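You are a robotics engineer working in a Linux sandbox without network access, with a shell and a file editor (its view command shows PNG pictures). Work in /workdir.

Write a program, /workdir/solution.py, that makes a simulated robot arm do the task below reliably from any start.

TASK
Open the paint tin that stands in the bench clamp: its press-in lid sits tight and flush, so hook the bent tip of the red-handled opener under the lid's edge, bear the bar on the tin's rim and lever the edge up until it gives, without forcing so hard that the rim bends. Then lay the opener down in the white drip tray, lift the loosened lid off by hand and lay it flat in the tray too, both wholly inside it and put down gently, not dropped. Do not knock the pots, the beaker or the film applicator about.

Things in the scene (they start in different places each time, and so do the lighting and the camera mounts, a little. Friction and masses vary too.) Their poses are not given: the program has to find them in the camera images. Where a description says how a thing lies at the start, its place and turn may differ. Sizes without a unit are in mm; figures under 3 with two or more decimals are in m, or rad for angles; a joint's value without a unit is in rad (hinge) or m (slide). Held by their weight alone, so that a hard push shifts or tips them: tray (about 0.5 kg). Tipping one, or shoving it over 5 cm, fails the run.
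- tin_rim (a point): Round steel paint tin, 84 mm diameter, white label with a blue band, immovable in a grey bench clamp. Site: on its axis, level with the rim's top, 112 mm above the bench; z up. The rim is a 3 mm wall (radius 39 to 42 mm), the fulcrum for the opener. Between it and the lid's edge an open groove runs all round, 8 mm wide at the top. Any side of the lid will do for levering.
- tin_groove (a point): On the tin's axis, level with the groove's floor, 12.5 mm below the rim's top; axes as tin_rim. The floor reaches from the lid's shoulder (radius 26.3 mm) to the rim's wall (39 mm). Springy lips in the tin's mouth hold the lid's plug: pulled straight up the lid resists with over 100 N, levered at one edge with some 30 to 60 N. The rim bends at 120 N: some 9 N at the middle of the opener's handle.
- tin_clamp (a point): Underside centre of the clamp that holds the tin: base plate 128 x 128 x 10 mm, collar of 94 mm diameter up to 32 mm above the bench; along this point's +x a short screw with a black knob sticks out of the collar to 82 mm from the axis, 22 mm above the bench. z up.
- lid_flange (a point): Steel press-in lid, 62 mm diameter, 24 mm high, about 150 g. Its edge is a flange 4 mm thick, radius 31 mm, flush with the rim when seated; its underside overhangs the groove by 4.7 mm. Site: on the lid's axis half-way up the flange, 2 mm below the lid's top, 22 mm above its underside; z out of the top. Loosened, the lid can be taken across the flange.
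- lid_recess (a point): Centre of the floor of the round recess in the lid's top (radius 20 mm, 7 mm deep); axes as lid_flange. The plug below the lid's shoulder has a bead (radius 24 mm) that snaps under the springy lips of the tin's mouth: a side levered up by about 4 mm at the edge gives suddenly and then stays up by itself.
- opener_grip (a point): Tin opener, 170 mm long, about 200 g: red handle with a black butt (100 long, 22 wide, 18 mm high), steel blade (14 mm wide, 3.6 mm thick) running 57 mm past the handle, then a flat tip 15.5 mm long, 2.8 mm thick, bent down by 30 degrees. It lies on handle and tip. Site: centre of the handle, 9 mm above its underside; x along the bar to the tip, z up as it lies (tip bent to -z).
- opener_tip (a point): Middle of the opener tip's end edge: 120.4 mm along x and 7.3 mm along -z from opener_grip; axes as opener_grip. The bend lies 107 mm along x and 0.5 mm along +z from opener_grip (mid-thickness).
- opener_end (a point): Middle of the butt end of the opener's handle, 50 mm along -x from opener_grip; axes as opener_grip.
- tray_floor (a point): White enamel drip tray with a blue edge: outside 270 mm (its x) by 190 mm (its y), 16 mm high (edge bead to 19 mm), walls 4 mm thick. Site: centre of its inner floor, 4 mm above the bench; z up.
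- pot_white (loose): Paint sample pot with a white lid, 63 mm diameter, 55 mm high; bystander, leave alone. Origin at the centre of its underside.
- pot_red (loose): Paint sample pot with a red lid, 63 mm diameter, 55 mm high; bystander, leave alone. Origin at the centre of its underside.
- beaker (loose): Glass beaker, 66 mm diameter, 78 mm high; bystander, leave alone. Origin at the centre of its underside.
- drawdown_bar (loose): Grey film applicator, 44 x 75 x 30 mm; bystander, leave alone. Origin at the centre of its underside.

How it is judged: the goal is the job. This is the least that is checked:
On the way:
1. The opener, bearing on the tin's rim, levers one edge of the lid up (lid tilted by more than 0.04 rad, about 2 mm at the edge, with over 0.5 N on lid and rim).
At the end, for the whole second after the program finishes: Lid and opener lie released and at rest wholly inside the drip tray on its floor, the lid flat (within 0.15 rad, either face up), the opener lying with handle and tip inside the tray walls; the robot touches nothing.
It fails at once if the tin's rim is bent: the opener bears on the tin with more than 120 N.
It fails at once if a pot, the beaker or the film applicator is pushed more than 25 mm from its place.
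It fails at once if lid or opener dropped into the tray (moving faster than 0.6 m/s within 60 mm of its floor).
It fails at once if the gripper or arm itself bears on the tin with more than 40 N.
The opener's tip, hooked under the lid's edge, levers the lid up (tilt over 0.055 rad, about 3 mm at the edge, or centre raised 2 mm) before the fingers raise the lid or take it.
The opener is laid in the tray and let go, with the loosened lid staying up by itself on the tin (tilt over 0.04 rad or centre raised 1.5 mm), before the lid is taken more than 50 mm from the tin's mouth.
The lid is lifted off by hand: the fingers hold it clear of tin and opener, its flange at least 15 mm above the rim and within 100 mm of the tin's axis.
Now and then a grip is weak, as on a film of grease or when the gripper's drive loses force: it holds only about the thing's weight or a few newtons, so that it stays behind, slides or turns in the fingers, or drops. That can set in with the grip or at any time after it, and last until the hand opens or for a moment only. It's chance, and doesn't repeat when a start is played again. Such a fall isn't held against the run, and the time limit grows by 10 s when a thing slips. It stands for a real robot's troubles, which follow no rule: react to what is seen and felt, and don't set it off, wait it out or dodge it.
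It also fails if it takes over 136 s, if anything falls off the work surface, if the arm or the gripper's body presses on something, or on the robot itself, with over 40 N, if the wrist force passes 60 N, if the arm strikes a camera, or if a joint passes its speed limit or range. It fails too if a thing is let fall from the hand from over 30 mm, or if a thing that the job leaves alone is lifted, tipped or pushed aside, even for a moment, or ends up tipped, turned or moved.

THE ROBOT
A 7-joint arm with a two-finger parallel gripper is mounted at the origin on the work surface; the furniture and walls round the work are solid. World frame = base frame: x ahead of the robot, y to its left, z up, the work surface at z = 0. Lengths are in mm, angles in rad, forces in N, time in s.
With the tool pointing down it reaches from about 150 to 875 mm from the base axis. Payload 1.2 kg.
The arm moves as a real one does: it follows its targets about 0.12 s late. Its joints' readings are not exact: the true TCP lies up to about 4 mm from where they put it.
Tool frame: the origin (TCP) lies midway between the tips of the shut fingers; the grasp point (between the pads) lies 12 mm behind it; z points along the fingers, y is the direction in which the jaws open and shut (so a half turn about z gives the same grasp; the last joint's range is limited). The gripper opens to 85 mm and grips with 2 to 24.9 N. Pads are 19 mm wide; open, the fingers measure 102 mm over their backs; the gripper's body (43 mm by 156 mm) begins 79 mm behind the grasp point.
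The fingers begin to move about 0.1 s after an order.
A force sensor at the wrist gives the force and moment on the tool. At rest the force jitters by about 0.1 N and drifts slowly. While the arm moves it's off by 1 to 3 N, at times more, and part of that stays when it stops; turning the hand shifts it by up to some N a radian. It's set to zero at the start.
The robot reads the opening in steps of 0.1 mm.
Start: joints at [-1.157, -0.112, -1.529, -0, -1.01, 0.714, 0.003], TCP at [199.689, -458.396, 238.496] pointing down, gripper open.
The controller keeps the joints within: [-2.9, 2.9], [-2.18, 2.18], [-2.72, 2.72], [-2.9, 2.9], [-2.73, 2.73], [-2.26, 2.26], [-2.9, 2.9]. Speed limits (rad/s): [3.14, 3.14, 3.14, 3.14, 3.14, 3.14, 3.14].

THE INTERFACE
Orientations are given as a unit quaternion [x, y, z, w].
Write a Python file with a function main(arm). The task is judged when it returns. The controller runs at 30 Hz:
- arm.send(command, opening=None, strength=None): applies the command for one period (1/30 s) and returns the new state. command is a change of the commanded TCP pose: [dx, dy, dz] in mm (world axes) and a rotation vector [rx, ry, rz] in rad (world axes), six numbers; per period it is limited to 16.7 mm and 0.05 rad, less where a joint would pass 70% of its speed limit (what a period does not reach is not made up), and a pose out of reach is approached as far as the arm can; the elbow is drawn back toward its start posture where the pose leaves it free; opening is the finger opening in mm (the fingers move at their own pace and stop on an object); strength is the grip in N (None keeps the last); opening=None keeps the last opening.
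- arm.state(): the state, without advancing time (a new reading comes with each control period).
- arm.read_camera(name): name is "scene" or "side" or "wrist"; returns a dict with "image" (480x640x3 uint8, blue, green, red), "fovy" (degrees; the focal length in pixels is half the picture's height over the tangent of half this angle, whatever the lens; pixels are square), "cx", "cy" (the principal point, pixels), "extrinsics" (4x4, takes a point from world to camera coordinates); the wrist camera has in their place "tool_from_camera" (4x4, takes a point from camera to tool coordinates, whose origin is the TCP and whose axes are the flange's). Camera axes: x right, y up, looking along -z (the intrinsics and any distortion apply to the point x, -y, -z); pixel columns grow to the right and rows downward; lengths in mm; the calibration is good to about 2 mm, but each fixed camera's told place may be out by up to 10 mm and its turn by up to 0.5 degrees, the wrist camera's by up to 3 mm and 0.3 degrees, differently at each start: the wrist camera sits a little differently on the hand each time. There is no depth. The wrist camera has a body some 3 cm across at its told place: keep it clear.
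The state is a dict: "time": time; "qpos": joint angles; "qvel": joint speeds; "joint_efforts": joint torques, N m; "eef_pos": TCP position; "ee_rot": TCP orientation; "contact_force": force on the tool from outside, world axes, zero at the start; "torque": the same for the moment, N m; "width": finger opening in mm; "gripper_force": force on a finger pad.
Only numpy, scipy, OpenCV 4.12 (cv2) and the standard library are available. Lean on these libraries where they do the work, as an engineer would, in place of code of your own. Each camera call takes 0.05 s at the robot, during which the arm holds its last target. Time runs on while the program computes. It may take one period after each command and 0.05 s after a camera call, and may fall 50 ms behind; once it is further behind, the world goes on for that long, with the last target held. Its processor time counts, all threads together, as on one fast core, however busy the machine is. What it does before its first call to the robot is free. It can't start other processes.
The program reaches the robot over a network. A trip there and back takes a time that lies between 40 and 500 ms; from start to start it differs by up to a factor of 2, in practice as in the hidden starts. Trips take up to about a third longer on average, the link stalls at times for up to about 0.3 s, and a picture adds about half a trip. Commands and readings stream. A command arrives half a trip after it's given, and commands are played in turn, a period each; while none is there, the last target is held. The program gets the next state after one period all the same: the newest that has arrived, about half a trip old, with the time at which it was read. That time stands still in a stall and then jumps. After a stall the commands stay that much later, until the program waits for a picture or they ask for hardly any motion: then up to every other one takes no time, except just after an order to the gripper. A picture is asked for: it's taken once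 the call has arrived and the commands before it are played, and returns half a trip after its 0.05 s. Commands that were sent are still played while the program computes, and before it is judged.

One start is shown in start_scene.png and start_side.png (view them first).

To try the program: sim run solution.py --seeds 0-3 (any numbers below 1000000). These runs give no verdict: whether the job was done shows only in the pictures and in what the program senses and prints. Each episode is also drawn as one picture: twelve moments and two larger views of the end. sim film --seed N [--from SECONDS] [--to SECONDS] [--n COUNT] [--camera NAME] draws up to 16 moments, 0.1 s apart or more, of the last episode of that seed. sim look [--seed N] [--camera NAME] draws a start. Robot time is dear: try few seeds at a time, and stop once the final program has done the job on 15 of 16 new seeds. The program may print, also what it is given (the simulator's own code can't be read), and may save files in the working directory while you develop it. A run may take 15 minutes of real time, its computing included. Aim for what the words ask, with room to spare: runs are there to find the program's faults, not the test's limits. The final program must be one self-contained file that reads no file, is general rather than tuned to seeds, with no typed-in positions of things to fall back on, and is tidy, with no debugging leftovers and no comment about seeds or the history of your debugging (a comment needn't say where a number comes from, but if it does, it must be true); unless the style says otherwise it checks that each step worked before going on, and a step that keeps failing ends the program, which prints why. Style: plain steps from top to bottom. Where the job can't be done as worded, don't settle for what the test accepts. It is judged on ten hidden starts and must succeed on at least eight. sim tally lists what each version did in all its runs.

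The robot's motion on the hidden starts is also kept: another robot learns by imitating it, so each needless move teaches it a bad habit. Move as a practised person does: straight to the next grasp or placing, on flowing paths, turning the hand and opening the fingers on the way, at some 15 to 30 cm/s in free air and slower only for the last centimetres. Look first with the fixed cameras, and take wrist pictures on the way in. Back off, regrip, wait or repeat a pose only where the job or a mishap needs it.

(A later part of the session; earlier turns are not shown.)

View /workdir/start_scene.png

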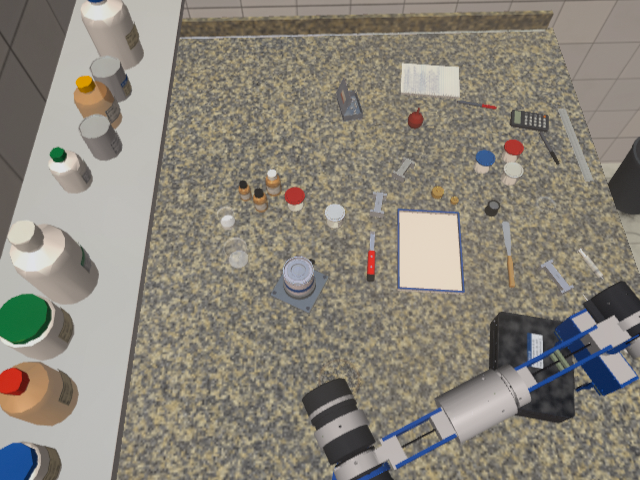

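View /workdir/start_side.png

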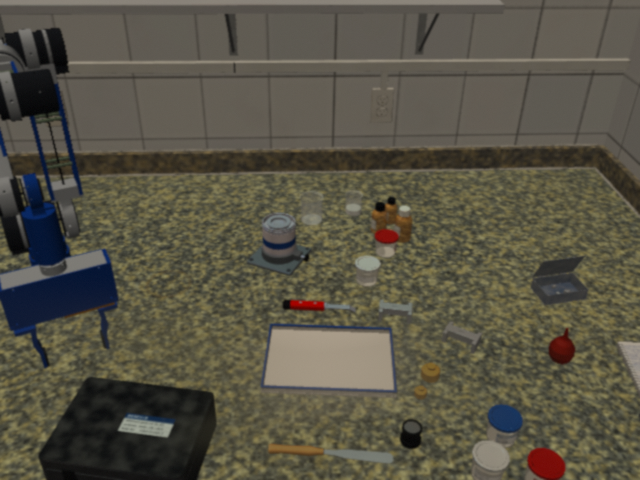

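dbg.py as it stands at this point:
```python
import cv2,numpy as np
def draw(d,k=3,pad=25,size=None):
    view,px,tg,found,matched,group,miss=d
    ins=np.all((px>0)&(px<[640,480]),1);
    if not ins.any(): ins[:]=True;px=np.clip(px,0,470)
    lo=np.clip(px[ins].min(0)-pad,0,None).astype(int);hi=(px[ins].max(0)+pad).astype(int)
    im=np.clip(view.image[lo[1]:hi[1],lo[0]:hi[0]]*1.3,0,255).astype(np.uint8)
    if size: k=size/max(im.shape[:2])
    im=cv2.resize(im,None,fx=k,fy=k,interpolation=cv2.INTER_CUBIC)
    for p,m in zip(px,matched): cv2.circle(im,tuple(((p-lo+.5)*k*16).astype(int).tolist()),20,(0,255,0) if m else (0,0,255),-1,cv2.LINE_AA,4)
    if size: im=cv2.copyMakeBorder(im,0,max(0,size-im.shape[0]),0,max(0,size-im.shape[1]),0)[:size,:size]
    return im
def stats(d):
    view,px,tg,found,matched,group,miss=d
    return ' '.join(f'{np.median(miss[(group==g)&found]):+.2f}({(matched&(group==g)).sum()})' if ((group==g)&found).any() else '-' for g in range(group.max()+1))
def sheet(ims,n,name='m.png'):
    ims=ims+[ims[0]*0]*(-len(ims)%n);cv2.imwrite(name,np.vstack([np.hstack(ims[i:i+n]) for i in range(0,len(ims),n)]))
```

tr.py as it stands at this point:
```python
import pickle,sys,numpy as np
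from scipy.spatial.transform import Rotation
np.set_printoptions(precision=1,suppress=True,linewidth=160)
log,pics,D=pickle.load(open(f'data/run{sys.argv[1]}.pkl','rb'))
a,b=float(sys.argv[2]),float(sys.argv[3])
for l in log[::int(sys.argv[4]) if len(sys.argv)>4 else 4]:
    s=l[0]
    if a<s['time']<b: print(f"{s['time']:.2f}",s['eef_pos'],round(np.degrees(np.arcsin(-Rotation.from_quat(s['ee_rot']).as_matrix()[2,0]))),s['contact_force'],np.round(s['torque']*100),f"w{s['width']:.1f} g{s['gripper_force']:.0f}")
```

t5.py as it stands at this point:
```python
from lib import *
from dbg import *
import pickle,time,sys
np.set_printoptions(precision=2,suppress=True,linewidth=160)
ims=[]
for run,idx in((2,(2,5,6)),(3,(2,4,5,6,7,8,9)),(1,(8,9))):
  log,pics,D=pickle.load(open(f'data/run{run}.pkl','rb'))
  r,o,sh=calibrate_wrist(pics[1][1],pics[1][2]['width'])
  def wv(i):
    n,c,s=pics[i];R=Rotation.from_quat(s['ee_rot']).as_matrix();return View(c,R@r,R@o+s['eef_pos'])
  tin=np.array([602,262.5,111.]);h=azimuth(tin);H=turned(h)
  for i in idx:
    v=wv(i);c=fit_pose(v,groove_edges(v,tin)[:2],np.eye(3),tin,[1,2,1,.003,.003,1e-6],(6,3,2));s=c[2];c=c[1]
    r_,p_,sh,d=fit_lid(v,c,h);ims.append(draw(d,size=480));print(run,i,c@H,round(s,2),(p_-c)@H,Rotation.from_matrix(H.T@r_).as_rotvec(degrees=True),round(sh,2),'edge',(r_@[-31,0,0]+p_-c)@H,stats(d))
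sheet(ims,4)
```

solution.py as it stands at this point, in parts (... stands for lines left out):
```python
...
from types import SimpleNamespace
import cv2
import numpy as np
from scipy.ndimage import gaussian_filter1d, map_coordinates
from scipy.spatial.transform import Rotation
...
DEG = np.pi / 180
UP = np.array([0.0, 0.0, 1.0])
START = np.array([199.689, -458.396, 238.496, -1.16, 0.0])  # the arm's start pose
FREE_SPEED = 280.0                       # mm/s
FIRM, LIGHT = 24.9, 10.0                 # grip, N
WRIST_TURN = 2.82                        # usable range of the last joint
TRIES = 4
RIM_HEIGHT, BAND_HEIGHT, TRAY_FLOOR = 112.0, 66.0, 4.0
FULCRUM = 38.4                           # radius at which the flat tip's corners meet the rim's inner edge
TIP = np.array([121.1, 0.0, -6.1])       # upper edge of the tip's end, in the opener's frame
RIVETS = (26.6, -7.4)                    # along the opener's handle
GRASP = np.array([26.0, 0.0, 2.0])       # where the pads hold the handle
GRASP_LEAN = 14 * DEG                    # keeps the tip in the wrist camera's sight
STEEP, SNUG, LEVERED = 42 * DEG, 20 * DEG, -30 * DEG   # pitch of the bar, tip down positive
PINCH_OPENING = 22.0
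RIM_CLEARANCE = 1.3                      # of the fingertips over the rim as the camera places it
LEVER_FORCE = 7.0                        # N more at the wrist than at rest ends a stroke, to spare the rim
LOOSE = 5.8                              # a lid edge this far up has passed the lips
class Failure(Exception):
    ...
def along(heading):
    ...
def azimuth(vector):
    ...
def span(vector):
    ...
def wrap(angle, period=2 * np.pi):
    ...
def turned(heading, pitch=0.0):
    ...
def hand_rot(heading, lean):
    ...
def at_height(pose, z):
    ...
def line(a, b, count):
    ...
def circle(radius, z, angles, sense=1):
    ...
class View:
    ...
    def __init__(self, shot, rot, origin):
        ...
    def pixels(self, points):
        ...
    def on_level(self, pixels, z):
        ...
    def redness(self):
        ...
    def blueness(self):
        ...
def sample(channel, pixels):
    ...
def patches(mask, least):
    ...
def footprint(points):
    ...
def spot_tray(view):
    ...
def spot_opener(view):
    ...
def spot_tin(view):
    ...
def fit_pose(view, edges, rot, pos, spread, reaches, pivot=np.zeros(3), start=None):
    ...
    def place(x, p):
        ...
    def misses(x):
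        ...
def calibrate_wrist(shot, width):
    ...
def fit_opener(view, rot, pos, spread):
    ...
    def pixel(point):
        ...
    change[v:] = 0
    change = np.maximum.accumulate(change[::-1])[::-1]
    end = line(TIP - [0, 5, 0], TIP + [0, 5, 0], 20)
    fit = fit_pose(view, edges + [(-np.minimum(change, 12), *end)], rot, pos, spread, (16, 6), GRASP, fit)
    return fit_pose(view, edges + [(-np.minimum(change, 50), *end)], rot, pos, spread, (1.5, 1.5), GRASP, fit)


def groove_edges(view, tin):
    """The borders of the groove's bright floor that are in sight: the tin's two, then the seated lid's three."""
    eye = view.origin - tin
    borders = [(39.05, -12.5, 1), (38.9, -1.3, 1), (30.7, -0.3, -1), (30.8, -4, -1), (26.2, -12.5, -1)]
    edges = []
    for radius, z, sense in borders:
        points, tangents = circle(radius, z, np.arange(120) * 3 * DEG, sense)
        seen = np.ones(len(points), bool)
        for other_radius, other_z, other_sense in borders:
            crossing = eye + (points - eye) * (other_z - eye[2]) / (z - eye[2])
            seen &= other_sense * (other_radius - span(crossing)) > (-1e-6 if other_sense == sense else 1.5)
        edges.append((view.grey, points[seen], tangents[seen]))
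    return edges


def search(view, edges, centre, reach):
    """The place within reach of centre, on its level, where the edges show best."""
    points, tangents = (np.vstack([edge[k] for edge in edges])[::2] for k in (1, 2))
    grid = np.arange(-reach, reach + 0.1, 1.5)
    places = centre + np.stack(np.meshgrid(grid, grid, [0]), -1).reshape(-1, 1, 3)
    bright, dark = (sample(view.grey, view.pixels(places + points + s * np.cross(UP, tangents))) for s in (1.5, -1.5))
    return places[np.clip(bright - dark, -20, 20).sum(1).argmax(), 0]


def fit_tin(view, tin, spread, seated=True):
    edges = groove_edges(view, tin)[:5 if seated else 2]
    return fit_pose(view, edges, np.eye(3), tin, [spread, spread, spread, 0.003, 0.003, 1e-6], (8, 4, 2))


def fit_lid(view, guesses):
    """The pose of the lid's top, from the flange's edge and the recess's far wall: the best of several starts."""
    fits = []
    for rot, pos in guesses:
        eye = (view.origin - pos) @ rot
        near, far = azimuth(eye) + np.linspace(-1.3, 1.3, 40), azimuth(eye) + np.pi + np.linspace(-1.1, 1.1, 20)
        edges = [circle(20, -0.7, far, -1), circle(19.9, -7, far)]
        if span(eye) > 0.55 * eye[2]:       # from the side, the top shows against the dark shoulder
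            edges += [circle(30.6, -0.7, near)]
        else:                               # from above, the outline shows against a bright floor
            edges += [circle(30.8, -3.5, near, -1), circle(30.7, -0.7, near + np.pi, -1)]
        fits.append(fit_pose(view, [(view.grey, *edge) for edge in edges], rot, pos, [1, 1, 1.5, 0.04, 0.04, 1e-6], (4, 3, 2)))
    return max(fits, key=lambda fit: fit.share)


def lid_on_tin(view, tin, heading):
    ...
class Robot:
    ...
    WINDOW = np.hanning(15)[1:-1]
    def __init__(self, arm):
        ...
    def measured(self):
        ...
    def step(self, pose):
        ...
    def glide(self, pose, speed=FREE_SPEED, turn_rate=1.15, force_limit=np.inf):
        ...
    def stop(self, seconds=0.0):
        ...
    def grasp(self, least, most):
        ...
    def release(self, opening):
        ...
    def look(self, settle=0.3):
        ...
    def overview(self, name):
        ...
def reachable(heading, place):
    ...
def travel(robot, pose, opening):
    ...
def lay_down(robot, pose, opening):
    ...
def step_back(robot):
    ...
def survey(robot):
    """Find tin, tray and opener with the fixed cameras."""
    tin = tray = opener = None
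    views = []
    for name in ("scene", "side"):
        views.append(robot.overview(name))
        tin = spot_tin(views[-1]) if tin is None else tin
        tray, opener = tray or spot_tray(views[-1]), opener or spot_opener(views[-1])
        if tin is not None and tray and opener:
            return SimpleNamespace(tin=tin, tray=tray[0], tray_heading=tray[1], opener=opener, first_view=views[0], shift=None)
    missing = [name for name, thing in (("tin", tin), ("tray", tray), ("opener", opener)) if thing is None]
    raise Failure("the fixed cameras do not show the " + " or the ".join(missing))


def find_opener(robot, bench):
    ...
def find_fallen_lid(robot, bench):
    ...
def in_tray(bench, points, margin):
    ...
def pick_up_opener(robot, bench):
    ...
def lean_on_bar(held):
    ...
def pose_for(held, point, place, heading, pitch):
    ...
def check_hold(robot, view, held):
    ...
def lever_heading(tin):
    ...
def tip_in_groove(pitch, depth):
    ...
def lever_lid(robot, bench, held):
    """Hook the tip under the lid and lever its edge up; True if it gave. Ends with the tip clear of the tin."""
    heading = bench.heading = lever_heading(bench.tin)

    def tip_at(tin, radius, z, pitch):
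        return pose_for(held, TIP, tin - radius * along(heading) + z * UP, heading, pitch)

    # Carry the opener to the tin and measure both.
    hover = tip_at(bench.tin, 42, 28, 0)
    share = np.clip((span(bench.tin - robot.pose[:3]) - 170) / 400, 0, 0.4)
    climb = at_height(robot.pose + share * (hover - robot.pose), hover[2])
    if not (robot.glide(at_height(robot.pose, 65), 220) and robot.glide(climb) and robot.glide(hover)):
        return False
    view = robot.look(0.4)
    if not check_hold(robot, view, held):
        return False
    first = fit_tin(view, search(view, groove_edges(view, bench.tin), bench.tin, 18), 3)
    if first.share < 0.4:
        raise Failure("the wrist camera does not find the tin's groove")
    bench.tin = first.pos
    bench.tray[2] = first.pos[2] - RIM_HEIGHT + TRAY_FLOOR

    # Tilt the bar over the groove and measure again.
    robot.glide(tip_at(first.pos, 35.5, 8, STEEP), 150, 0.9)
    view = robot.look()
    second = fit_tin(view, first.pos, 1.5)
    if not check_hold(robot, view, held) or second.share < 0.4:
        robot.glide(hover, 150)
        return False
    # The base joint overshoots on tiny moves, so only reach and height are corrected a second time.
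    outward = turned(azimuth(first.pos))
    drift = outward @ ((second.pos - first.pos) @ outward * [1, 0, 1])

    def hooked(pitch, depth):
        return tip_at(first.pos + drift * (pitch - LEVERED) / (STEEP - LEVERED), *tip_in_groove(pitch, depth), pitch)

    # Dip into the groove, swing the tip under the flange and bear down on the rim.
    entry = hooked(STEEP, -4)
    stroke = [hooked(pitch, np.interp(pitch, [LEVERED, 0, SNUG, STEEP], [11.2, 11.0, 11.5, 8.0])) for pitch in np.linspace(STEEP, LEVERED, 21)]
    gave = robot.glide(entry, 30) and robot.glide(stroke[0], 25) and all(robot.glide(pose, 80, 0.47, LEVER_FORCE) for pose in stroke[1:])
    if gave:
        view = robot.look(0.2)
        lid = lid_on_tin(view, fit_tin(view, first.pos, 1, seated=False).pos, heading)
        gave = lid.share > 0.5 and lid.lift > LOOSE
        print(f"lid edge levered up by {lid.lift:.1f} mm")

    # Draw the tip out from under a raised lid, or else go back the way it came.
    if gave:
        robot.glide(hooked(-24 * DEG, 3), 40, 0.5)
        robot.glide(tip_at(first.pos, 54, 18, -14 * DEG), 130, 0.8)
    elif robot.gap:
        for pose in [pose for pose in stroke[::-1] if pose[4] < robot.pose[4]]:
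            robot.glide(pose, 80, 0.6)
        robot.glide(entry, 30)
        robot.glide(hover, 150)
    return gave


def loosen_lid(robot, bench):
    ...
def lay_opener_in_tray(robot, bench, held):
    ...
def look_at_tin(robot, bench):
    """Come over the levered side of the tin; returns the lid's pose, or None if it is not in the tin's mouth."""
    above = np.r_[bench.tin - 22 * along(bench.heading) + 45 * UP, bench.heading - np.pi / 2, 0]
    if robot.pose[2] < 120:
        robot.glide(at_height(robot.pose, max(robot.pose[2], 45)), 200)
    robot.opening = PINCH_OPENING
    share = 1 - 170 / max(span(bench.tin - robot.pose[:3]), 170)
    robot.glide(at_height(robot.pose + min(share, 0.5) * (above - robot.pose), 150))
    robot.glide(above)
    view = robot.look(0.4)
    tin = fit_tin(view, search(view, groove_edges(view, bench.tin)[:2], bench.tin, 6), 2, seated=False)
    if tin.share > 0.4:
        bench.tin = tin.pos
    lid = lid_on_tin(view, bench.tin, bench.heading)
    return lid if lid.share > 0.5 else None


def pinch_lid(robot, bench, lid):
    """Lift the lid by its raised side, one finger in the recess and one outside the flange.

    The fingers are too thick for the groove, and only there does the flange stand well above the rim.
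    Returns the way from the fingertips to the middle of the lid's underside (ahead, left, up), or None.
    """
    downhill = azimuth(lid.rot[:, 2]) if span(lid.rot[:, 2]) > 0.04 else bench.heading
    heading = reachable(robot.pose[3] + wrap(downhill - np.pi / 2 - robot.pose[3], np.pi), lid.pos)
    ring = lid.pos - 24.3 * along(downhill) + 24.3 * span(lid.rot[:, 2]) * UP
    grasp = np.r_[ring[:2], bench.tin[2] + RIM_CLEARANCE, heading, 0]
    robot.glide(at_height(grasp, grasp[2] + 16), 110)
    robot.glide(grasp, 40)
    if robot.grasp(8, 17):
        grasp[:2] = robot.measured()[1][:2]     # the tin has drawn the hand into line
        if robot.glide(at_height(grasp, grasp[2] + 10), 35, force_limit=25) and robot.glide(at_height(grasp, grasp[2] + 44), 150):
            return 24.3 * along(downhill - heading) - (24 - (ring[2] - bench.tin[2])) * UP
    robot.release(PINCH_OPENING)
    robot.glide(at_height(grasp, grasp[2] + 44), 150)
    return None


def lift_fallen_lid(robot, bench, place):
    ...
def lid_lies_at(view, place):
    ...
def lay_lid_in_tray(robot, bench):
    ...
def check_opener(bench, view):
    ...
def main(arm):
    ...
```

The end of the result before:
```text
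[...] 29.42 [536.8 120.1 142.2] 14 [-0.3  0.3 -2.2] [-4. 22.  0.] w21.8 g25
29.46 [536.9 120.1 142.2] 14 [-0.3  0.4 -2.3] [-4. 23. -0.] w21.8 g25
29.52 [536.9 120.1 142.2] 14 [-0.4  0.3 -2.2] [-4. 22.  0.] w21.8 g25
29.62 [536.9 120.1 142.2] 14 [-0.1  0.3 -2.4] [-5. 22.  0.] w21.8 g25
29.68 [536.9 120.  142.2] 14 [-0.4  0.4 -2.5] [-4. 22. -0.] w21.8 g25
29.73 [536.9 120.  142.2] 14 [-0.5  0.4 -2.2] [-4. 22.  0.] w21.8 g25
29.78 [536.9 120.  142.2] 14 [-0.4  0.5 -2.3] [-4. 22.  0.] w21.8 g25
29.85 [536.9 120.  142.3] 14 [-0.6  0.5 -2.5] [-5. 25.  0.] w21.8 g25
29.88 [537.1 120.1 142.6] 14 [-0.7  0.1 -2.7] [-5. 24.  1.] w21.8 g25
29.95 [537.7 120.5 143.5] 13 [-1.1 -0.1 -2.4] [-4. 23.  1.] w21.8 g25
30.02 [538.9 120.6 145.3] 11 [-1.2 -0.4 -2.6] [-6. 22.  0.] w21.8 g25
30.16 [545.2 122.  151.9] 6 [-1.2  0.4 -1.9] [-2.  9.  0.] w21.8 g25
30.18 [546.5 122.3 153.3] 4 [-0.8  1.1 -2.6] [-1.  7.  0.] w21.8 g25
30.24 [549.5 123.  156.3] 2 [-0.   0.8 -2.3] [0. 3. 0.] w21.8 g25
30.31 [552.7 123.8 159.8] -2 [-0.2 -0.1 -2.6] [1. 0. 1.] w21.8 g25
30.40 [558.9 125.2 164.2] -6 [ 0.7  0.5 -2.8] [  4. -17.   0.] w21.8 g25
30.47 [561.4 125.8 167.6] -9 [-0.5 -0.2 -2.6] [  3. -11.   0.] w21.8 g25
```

```bash
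cd /workdir; python3 - <<'E'
import pickle,cv2,numpy as np,types
from dbg import *
ims=[]
for r in (10,9):
  log,pics,D=pickle.load(open(f'data/run{r}.pkl','rb'))
  D=[(types.SimpleNamespace(image=d[0]),)+d[1:] for d in D]
  ims+=[cv2.resize(pics[5][1]['image'][:,100:580],(480,480))]+[draw(D[i],size=480) for i in (6,8,9)]
sheet(ims,4)
E
python3 tr.py 9 23.3 29 2
```

View /workdir/m.png

```text
23.34 [606.2 213.3 137. ] 0 [ 0.9 -0.8 -0.1] [1. 1. 1.] w22.0 g0
23.41 [606.7 212.2 132.4] 0 [ 0.1 -0.2 -0.4] [ 1.  1. -0.] w22.0 g0
23.48 [607.1 211.1 128.7] 0 [ 0.1  0.2 -0.3] [0. 0. 1.] w22.0 g0
23.53 [607.7 210.3 125.8] 0 [ 0.   0.1 -0.1] [1. 0. 0.] w22.0 g0
23.60 [608.  209.3 122.3] 0 [ 0.2 -0.1 -0.3] [ 0. -1.  0.] w22.0 g0
23.66 [607.8 208.4 119.4] 0 [0.2 0.1 0.1] [1. 0. 0.] w22.0 g0
23.72 [607.5 208.  116.7] 0 [-0.2  0.1 -0.4] [-0. -0. -1.] w22.0 g0
23.78 [606.9 208.6 114.4] 0 [-0.3  0.2 -0.4] [1. 1. 0.] w22.0 g0
23.88 [606.4 209.2 112.5] 0 [-0.3  0.3 -0.1] [ 0.  1. -0.] w22.0 g0
23.94 [606.1 209.8 112. ] 0 [0.  0.4 0.1] [ 1.  0. -0.] w22.0 g0
24.01 [606.  210.2 111.8] 0 [0.  0.2 0.1] [ 1.  0. -0.] w21.8 g0
24.07 [605.9 210.6 111.8] 0 [-0.1  0.2 -0.3] [ 2. -1. -0.] w16.8 g0
24.11 [606.4 211.1 111.8] 0 [ 0.2  0.5 -0. ] [17. 13. 14.] w13.1 g14
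24.11 [606.4 211.1 111.8] 0 [ 0.2  0.5 -0. ] [17. 13. 14.] w13.1 g14
24.16 [604.8 211.9 111.6] 0 [-0.3 -1.1  0.5] [-18.  -0.  -0.] w11.7 g24
24.23 [604.6 212.1 111.7] 0 [-0.6 -0.8  0.7] [-16.  -5.  -0.] w11.7 g24
24.38 [604.9 211.8 111.6] 0 [-0.8  0.8  0.4] [10.  8.  2.] w11.7 g24
24.43 [604.9 211.8 111.6] 0 [-0.9 -0.5  0.7] [-11.   4.   1.] w11.7 g24
24.50 [604.9 211.8 111.6] 0 [-0.9  0.1  0.8] [-1.  9.  2.] w11.7 g24
24.62 [604.9 211.8 111.6] 0 [-0.9 -0.1  1.1] [-5. 11.  1.] w11.7 g24
24.68 [604.9 211.8 111.6] 0 [-1.  -0.3  0.9] [-4. 11.  2.] w11.7 g24
24.73 [604.9 211.8 111.6] 0 [-1.3 -0.1  1. ] [-4. 12.  2.] w11.7 g24
24.79 [604.9 211.8 111.5] 0 [-1.4 -0.3  1.3] [-5. 14.  2.] w11.7 g24
24.86 [604.9 211.8 111.5] 0 [-1.1 -0.1  1.1] [-4. 14.  2.] w11.7 g24
24.95 [604.9 211.8 111.5] 0 [-0.9 -0.1  1.3] [-4. 12.  2.] w11.7 g24
25.01 [604.9 211.8 111.5] 0 [-0.9 -0.1  1.4] [-3.  9.  2.] w11.7 g24
25.06 [604.8 211.8 111.5] 0 [-0.6  0.3  1. ] [-1.  2.  2.] w11.7 g24
25.12 [604.8 211.8 111.5] 0 [-0.4  0.2  0.1] [ 0. -2.  2.] w11.7 g24
25.20 [604.8 212.  112.3] 0 [ 0.7  0.7 -1.9] [  5. -17.   0.] w11.6 g24
25.27 [603.4 211.4 114.6] 0 [ 0.8 -0.3 -2.2] [-5. -5. -0.] w11.6 g24
25.32 [601.6 210.6 118.1] 0 [-0.1 -0.4 -1.7] [-5. -0.  0.] w11.6 g24
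25.38 [601.5 210.4 125.2] 0 [ 0.3  0.  -1.9] [-3.  5.  0.] w11.6 g24
25.45 [603.9 211.  134.3] 0 [-0.2  0.6 -0.7] [ 1.  2. -0.] w11.6 g24
25.54 [605.3 211.1 143.8] 0 [ 1.   0.4 -1.4] [ 0. -6.  0.] w11.6 g24
25.61 [603.7 206.  148.6] 0 [-0.4  1.2 -1.4] [ 8.  4. -1.] w11.6 g24
25.68 [603.7 194.8 154. ] 0 [-0.3  0.  -0.5] [4. 8. 0.] w11.6 g24
25.74 [606.2 180.2 157.9] 0 [-0.5  1.6 -1.2] [4. 2. 1.] w11.6 g24
25.81 [607.5 162.5 159.3] 0 [ 0.8  0.5 -0.6] [-3.  1.  0.] w11.6 g24
25.88 [606.5 144.1 159.2] 0 [-0.9 -0.4 -0.9] [-4.  5. -0.] w11.6 g24
25.94 [606.3 130.3 158.6] 0 [ 0.   0.  -2.2] [ 6.  2. -0.] w11.6 g24
26.01 [605.5 115.6 158.1] 0 [ 0.3  0.2 -2.4] [-9.  1. -1.] w11.6 g24
26.07 [605.   99.4 157. ] 0 [-1.4  1.2 -2. ] [ 7.  5. -0.] w11.6 g24
26.14 [605.5  80.2 154.6] 0 [ 0.6  0.4 -1. ] [-3.  1.  0.] w11.6 g24
26.21 [605.4  61.1 150.5] 0 [ 1.1  0.1 -1.7] [-2.  2. -0.] w11.6 g24
26.24 [605.   51.6 147.9] 0 [-0.3  0.6 -0.9] [-2.  3.  0.] w11.6 g24
26.31 [604.5  32.7 141.9] 0 [ 1.2 -0.9 -1.6] [-6.  3. -0.] w11.6 g24
26.37 [604.2  17.6 136.7] 0 [ 0.6 -0.4 -2.3] [ 3.  2. -1.] w11.6 g24
26.42 [604.    5.  132.8] 0 [ 1.1  0.4 -2.6] [3. 4. 0.] w11.6 g24
26.48 [604.3 -11.9 127.8] 0 [ 0.3 -0.6 -1.7] [-2.  2. -0.] w11.6 g24
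26.61 [604.1 -43.6 116.6] 0 [ 0.2 -0.6 -1.5] [0. 4. 1.] w11.6 g24
26.67 [604.1 -58.4 111.1] 0 [ 0.3 -0.1 -1.3] [ 0.  3. -1.] w11.6 g24
26.71 [604.  -68.9 107.2] 0 [ 0.2  0.4 -0.8] [-0.  3. -0.] w11.6 g24
26.77 [604.  -85.9 100.9] 0 [ 1.   0.1 -2.1] [-0.  4. -1.] w11.6 g24
26.86 [ 604. -107.   93.] 0 [-0.1 -0.4 -1.4] [-0.  3. -0.] w11.6 g24
26.93 [ 603.8 -123.8   86.3] 0 [ 0.1  0.5 -2. ] [-0.  2.  0.] w11.6 g24
27.00 [ 602.9 -142.5   78.2] 0 [ 0.6 -0.9 -1.6] [-3.  6. -0.] w12.2 g10
27.07 [ 602.9 -156.8   70.2] 1 [ 0.  -1.7 -1.5] [-9.  4. -2.] w12.2 g10
27.12 [ 604.  -161.5   61.4] 1 [-0.1 -0.7 -1.4] [-6.  3. -0.] w12.2 g10
27.12 [ 604.  -161.5   61.4] 1 [-0.1 -0.7 -1.4] [-6.  3. -0.] w12.2 g10
27.16 [ 604.4 -162.2   56.2] 0 [ 0.  -1.2 -1.4] [-8. -1. -1.] w12.2 g10
27.23 [ 603.2 -160.7   45.9] 0 [ 0.4  0.9 -2. ] [8. 1. 0.] w12.2 g10
27.39 [ 601.9 -158.7   28.7] 0 [ 0.   0.6 -1.7] [-1.  2.  0.] w12.2 g10
27.46 [ 602.2 -158.5   26.2] 0 [-0.9  0.   1. ] [ 2.  7. -0.] w12.2 g10
27.52 [ 603.5 -159.    25.3] 0 [-0.8 -0.1  1.6] [ 4.  2. -0.] w12.2 g10
27.61 [ 603.7 -159.1   24.4] 0 [-0.4  0.2  2.4] [7. 4. 1.] w12.2 g10
27.68 [ 603.4 -159.    23.8] 0 [-1.1  0.1  2.5] [7. 4. 1.] w12.3 g10
27.73 [ 603.4 -159.    23.5] 0 [-0.6 -0.2  2.6] [5. 4. 0.] w12.3 g10
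27.77 [ 603.3 -159.    23.3] 0 [-0.7 -0.1  1.4] [4. 4. 1.] w12.4 g6
27.83 [ 603.3 -159.    22. ] 0 [ 0.1 -0.3 -0.5] [ 1. -0.  1.] w17.4 g0
27.95 [ 602.6 -158.9   21.2] 0 [ 0.1 -0.2 -0.2] [1. 1. 0.] w21.4 g0
28.02 [ 602.7 -159.    21.2] 0 [ 0.1 -0.4  0.1] [ 0. -0.  0.] w21.7 g0
28.07 [ 602.6 -159.    21.2] 0 [ 0.2 -0.4 -0.1] [-0. -0. -0.] w21.7 g0
28.14 [ 602.5 -158.9   21.1] 0 [ 0.4 -0.3 -0.3] [-0. -0. -0.] w21.8 g0
28.22 [ 598.9 -158.    23. ] 0 [-0.  -0.  -1.7] [ 0. -1.  0.] w21.8 g0
28.28 [ 597.1 -157.7   30.7] 0 [-0.5 -0.1 -0.9] [ 1.  5. -0.] w21.8 g0
28.33 [ 598.1 -158.1   39.9] 0 [-0.3  0.5 -0.1] [ 0.  0. -0.] w21.8 g0
28.40 [ 601.  -159.1   54.9] 0 [ 0.5 -0.2 -0. ] [ 1.  0. -0.] w21.8 g0
```

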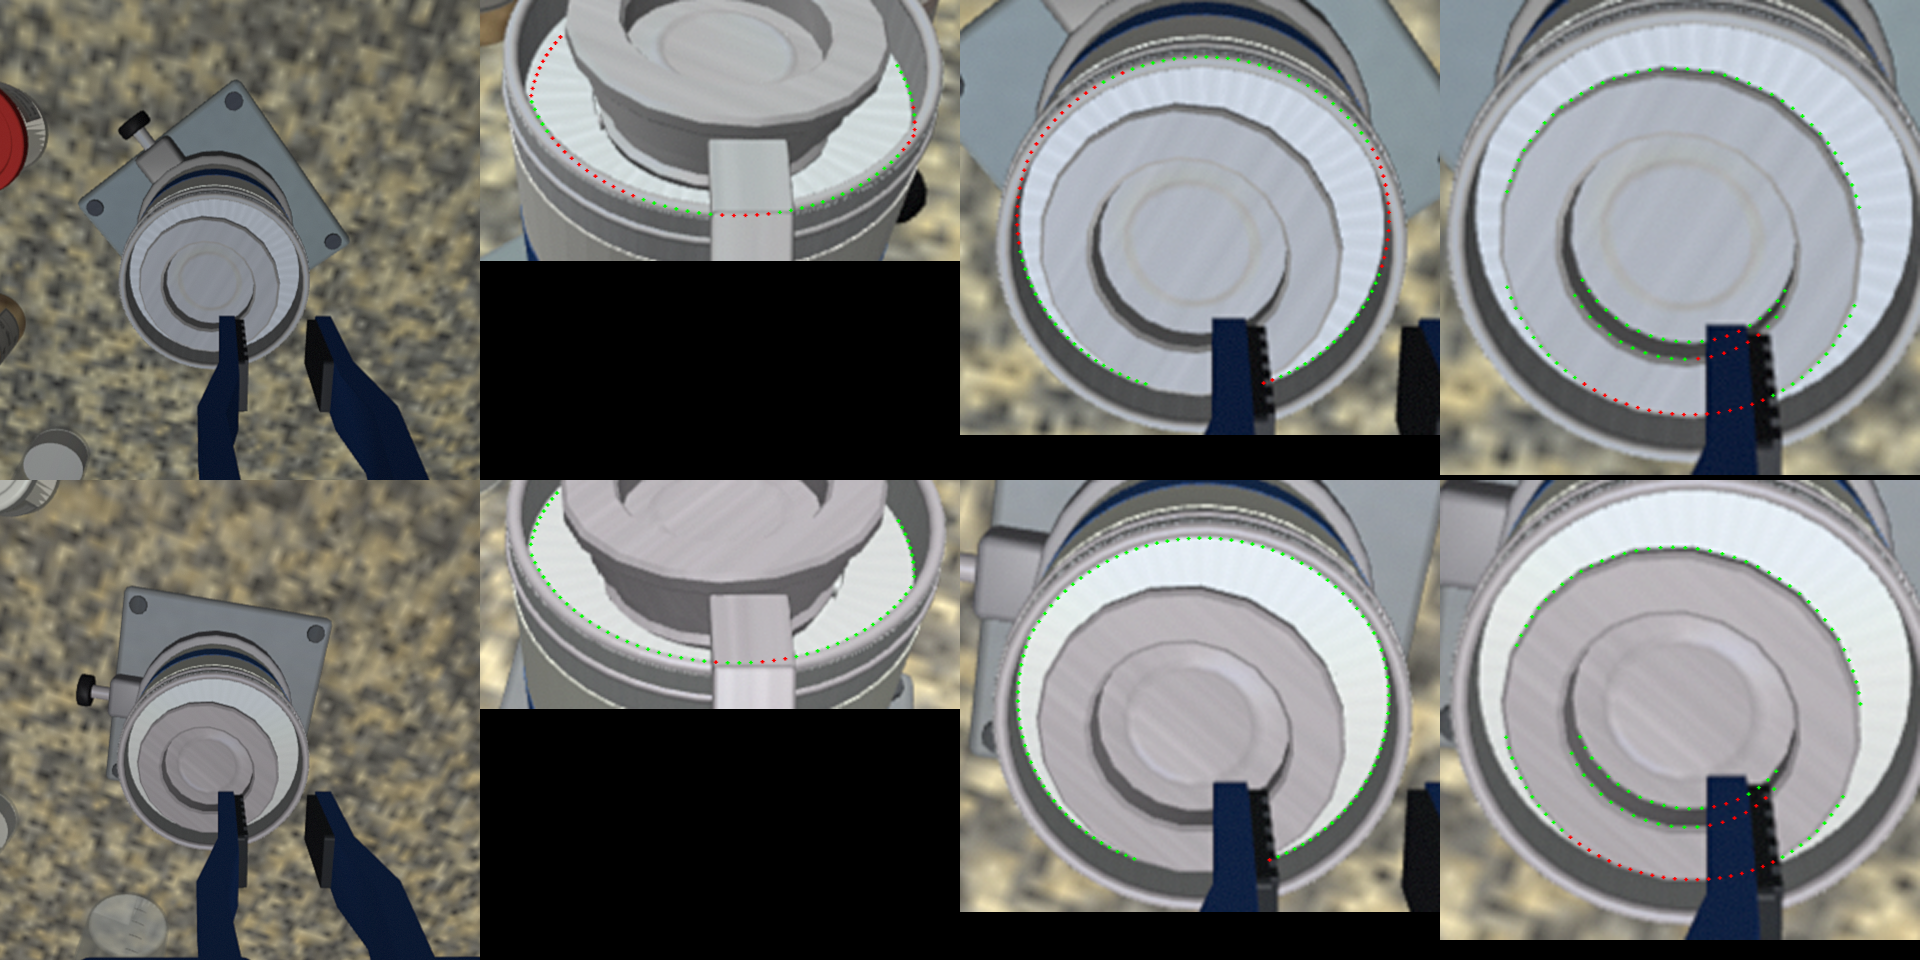

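```bash
cd /workdir; python3 - <<'E'
s=open('solution.py').read()
a=s.index("def groove_edges");b=s.index("def fit_lid")
s=s[:a]+'''def groove_edges(view, tin):
    """The edges of the tin's top that are in sight: three of the tin's own, then three of the seated lid."""
    eye = view.origin - tin
    angles = np.arange(120) * 3 * DEG
    borders = [(39.05, -12.5, 1), (38.9, -1.3, 1), (30.7, -0.3, -1), (30.8, -4, -1), (26.2, -12.5, -1)]   # of the bright floor
    wall_in_sight = eye[0] * np.cos(angles) + eye[1] * np.sin(angles) < 39 - 0.18 * eye[2]
    edges = [(view.grey, *circle(39.1, -1.8, angles[wall_in_sight], -1))]                                 # the rim above the dark wall
    for radius, z, sense in borders:
        points, tangents = circle(radius, z, angles, sense)
        seen = np.ones(len(points), bool)
        for other_radius, other_z, other_sense in borders:
            crossing = eye + (points - eye) * (other_z - eye[2]) / (z - eye[2])
            seen &= other_sense * (other_radius - span(crossing)) > (-1e-6 if other_sense == sense else 1.5)
        edges.append((view.grey, points[seen], tangents[seen]))
    return edges


def search(view, edges, centre, reach):
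    """The place within reach of centre, on its level, where most of the edges show."""
    points, tangents = (np.vstack([edge[k] for edge in edges])[::2] for k in (1, 2))
    grid = np.arange(-reach, reach + 0.1, 1.0)
    places = centre + np.stack(np.meshgrid(grid, grid, [0]), -1).reshape(-1, 1, 3)
    bright, dark = (sample(view.grey, view.pixels(places + points + s * np.cross(UP, tangents))) for s in (1, -1))
    return places[np.clip(bright - dark, -12, 12).sum(1).argmax(), 0]


def fit_tin(view, tin, reach, seated=True):
    """The centre of the rim, within reach of where it is expected; the lid's edges count only while it is seated."""
    edges = groove_edges(view, tin)[:6 if seated else 3]
    near = search(view, edges, tin, reach)
    starts = [SimpleNamespace(rot=np.eye(3), pos=search(view, edges, near + dz * UP, 2)) for dz in (0, -2, 2)]
    spread = [reach / 3, reach / 3, min(reach / 3, 2.5), 0.003, 0.003, 1e-6]
    return max((fit_pose(view, edges, np.eye(3), tin, spread, (3, 2, 2), start=start) for start in starts), key=lambda fit: fit.share)


'''+s[b:]
s=s.replace("fit_tin(view, search(view, groove_edges(view, bench.tin), bench.tin, 18), 3)","fit_tin(view, bench.tin, 15, bench.seated)")
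s=s.replace("second = fit_tin(view, first.pos, 1.5)","second = fit_tin(view, first.pos, 5, bench.seated)")
s=s.replace("fit_tin(view, first.pos, 1, seated=False)","fit_tin(view, first.pos, 4, seated=False)")
s=s.replace("fit_tin(view, search(view, groove_edges(view, bench.tin)[:2], bench.tin, 6), 2, seated=False)","fit_tin(view, bench.tin, 6, seated=False)")
s=s.replace("first_view=views[0], shift=None)","first_view=views[0], shift=None, seated=True)")
s=s.replace('''    if gave:
        view = robot.look(0.2)''','''    bench.seated = False
    if gave:
        view = robot.look(0.2)''')
s=s.replace("(24 - (ring[2] - bench.tin[2])) * UP","(24 - (ring[2] - grasp[2])) * UP")
open('solution.py','w').write(s)
m=open('mk.py').read()
m=m.replace("s+='''","s=s.replace('    return max((fit_pose(view, edges, np.eye(3), tin, spread, (3, 2, 2), start=start) for start in starts), key=lambda fit: fit.share)','    fits=[fit_pose(view, edges, np.eye(3), tin, spread, (3, 2, 2), start=start) for start in starts]; _k=int(np.argmax([f.share for f in fits])); DBG[-3:]=[DBG[-3:][_k]]; return fits[_k]')\ns+='''",1)
open('mk.py','w').write(m)
E
python3 mk.py; cat > t7.py <<'E'
import dev
from dev import *
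from dbg import *
import pickle,sys,time,io,contextlib
np.set_printoptions(precision=2,suppress=True,linewidth=160)
dev._A[0]=SimpleNamespace(state=lambda:{'time':0})
for run in map(int,sys.argv[1:]):
  log,pics,D=pickle.load(open(f'data/run{run}.pkl','rb'));print('run',run)
  with contextlib.redirect_stdout(io.StringIO()): r,o=calibrate_wrist(pics[1][1],pics[1][2]['width'])
  tin=spot_tin(Robot(SimpleNamespace(read_camera=lambda n:pics[0][1])).overview('scene'));first=True
  for i,(n,c,s) in enumerate(pics):
    if n!='wrist' or np.linalg.norm(s['eef_pos'][:2]-tin[:2])>160 or s['gripper_force']<1 and i<3: continue
    R=Rotation.from_quat(s['ee_rot']).as_matrix();v=View(c,R@r,R@o+s['eef_pos']);t=time.time()
    with contextlib.redirect_stdout(io.StringIO()):
      f=fit_tin(v,tin,18 if first else 5,i<4);st=stats(DBG[-1]);t=time.time()-t;l=lid_on_tin(v,f.pos,azimuth(tin))
    if first: tin=f.pos;first=False
    print(i,round(np.arcsin(-R[2,0])/DEG),f'{f.share:.2f}',(f.pos-tin)@turned(azimuth(tin)),f'z {f.pos[2]:.1f} lid {l.share:.2f} {l.lift:.1f}',st,round(t,2))
E
python3 t7.py 5 6 7 8 9 10
```

```text
run 5
2 14 0.94 [0. 0. 0.] z 110.9 lid 1.00 0.1 -0.49(2) -0.19(13) +0.08(34) -0.13(5) +0.10(47) 0.05
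3 -28 0.90 [-0.11  2.65  1.6 ] z 112.5 lid 1.00 -0.0 -0.79(37) +0.01(40) - +0.82(35) - 0.02
4 44 0.87 [-1.09  1.31  1.17] z 112.1 lid 0.94 7.2 -0.09(12) -0.42(17) -0.05(39) 0.01
5 0 1.00 [-0.48  2.21  0.06] z 111.0 lid 0.98 5.5 -0.28(62) -0.63(61) +0.03(42) 0.01
6 0 0.50 [-0.73  5.03 -0.13] z 110.8 lid 0.03 8.8 -0.29(12) -0.06(27) +0.02(42) 0.01
run 6
2 14 0.92 [0. 0. 0.] z 109.9 lid 1.00 0.1 - -0.13(9) +0.02(34) -0.25(3) +0.04(47) 0.04
3 -28 0.93 [-0.2   2.95  1.99] z 111.9 lid 1.00 0.2 -0.58(40) +0.00(39) - +0.74(32) - 0.02
4 44 0.82 [-0.69  1.27  2.03] z 111.9 lid 0.93 7.0 -0.15(14) -0.64(10) +0.06(40) 0.01
5 0 1.00 [-0.24  1.67  0.45] z 110.3 lid 0.97 5.9 -0.29(61) -0.43(64) +0.02(41) 0.01
run 7
2 14 0.90 [0. 0. 0.] z 110.5 lid 1.00 0.2 - -0.09(10) +0.00(32) +0.17(3) -0.04(49) 0.04
3 -28 0.97 [-0.38  3.55  1.43] z 112.0 lid 1.00 0.3 -0.80(45) +0.03(41) - +0.79(38) - 0.02
4 44 0.84 [-0.4   0.58  1.32] z 111.9 lid 0.94 7.4 -0.23(11) -0.26(20) +0.03(38) 0.01
5 0 1.00 [-0.37  1.38 -0.61] z 109.9 lid 0.93 5.4 -0.22(61) -0.42(61) +0.00(41) 0.01
7 0 1.00 [-0.28 -0.8  -0.17] z 110.4 lid 0.93 5.3 -0.21(61) -0.38(61) -0.02(41) 0.01
8 0 1.00 [-0.19  1.41 -0.17] z 110.4 lid 0.16 7.5 -0.21(61) -0.38(62) -0.02(41) 0.01
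run 8
2 14 0.92 [0. 0. 0.] z 111.1 lid 1.00 0.1 - -0.18(6) +0.09(33) +0.12(1) +0.17(43) 0.04
3 -28 0.91 [-0.33  4.19  1.37] z 112.5 lid 1.00 -0.0 -0.61(35) +0.05(37) - +0.83(33) - 0.02
4 44 0.88 [-0.73  1.44  1.01] z 112.1 lid 0.93 7.4 -0.07(10) -0.37(15) +0.04(38) 0.01
5 0 1.00 [-0.4   2.44 -0.03] z 111.1 lid 0.93 5.7 -0.38(61) -0.57(64) +0.07(41) 0.01
6 0 1.00 [-0.11  2.16  0.07] z 111.2 lid 0.89 3.9 -0.36(61) -0.48(64) +0.05(41) 0.01
8 0 1.00 [-0.14  1.31  0.03] z 111.1 lid 1.00 -0.6 -0.33(61) -0.62(64) +0.05(41) 0.01
10 0 1.00 [-0.07  1.32  0.09] z 111.2 lid 1.00 -0.6 -0.26(61) -0.63(64) +0.08(41) 0.01
12 0 1.00 [-0.1   1.13  0.03] z 111.1 lid 1.00 -0.7 -0.35(61) -0.64(64) +0.05(41) 0.01
run 9
2 14 0.92 [0. 0. 0.] z 111.1 lid 1.00 0.1 - -0.18(6) +0.09(33) +0.12(1) +0.17(43) 0.04
3 -28 0.91 [-0.33  4.19  1.37] z 112.5 lid 1.00 -0.0 -0.61(35) +0.05(37) - +0.83(33) - 0.02
4 44 0.88 [-0.73  1.44  1.01] z 112.1 lid 0.93 7.4 -0.07(10) -0.37(15) +0.04(38) 0.01
5 0 0.93 [-0.94  0.66 -0.18] z 110.9 lid 0.76 7.5 -0.43(53) -0.41(61) +0.03(41) 0.01
run 10
2 14 0.90 [0. 0. 0.] z 110.5 lid 1.00 0.2 - -0.09(10) +0.00(32) +0.17(3) -0.04(49) 0.04
3 -28 0.97 [-0.38  3.55  1.43] z 112.0 lid 1.00 0.3 -0.80(45) +0.03(41) - +0.79(38) - 0.02
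4 44 0.84 [-0.4   0.58  1.32] z 111.9 lid 0.94 7.4 -0.23(11) -0.26(20) +0.03(38) 0.01
5 0 0.95 [-1.05 -0.49 -0.09] z 110.4 lid 0.78 4.7 -0.41(54) -0.67(60) +0.09(41) 0.01
7 14 0.84 [ 0.09 -0.89 -0.11] z 110.4 lid 0.82 6.9 - -0.00(9) -0.01(34) 0.01
8 -28 0.98 [0.4  4.   1.45] z 112.0 lid 1.00 7.4 -0.35(44) -0.42(40) - 0.01
10 14 0.87 [ 0.09 -0.02 -0.05] z 110.5 lid 0.89 6.1 -0.37(3) -0.04(16) -0.01(34) 0.01
11 -28 0.99 [-0.05  4.16  1.47] z 112.0 lid 1.00 5.9 -0.32(45) -0.38(40) - 0.01
12 44 0.88 [0.75 1.53 3.35] z 113.9 lid 0.94 7.6 -0.34(12) -0.34(20) -0.02(41) 0.01
15 14 0.87 [-0.03 -0.28  0.11] z 110.6 lid 0.49 9.1 -0.30(4) -0.06(16) +0.01(34) 0.01
16 -28 1.00 [-0.75  3.12  1.5 ] z 112.0 lid 0.98 8.4 -0.29(44) -0.40(40) - 0.01
17 44 0.83 [1.08 1.85 4.4 ] z 114.9 lid 0.57 10.7 -0.41(16) -0.32(22) +0.04(38) 0.01
```

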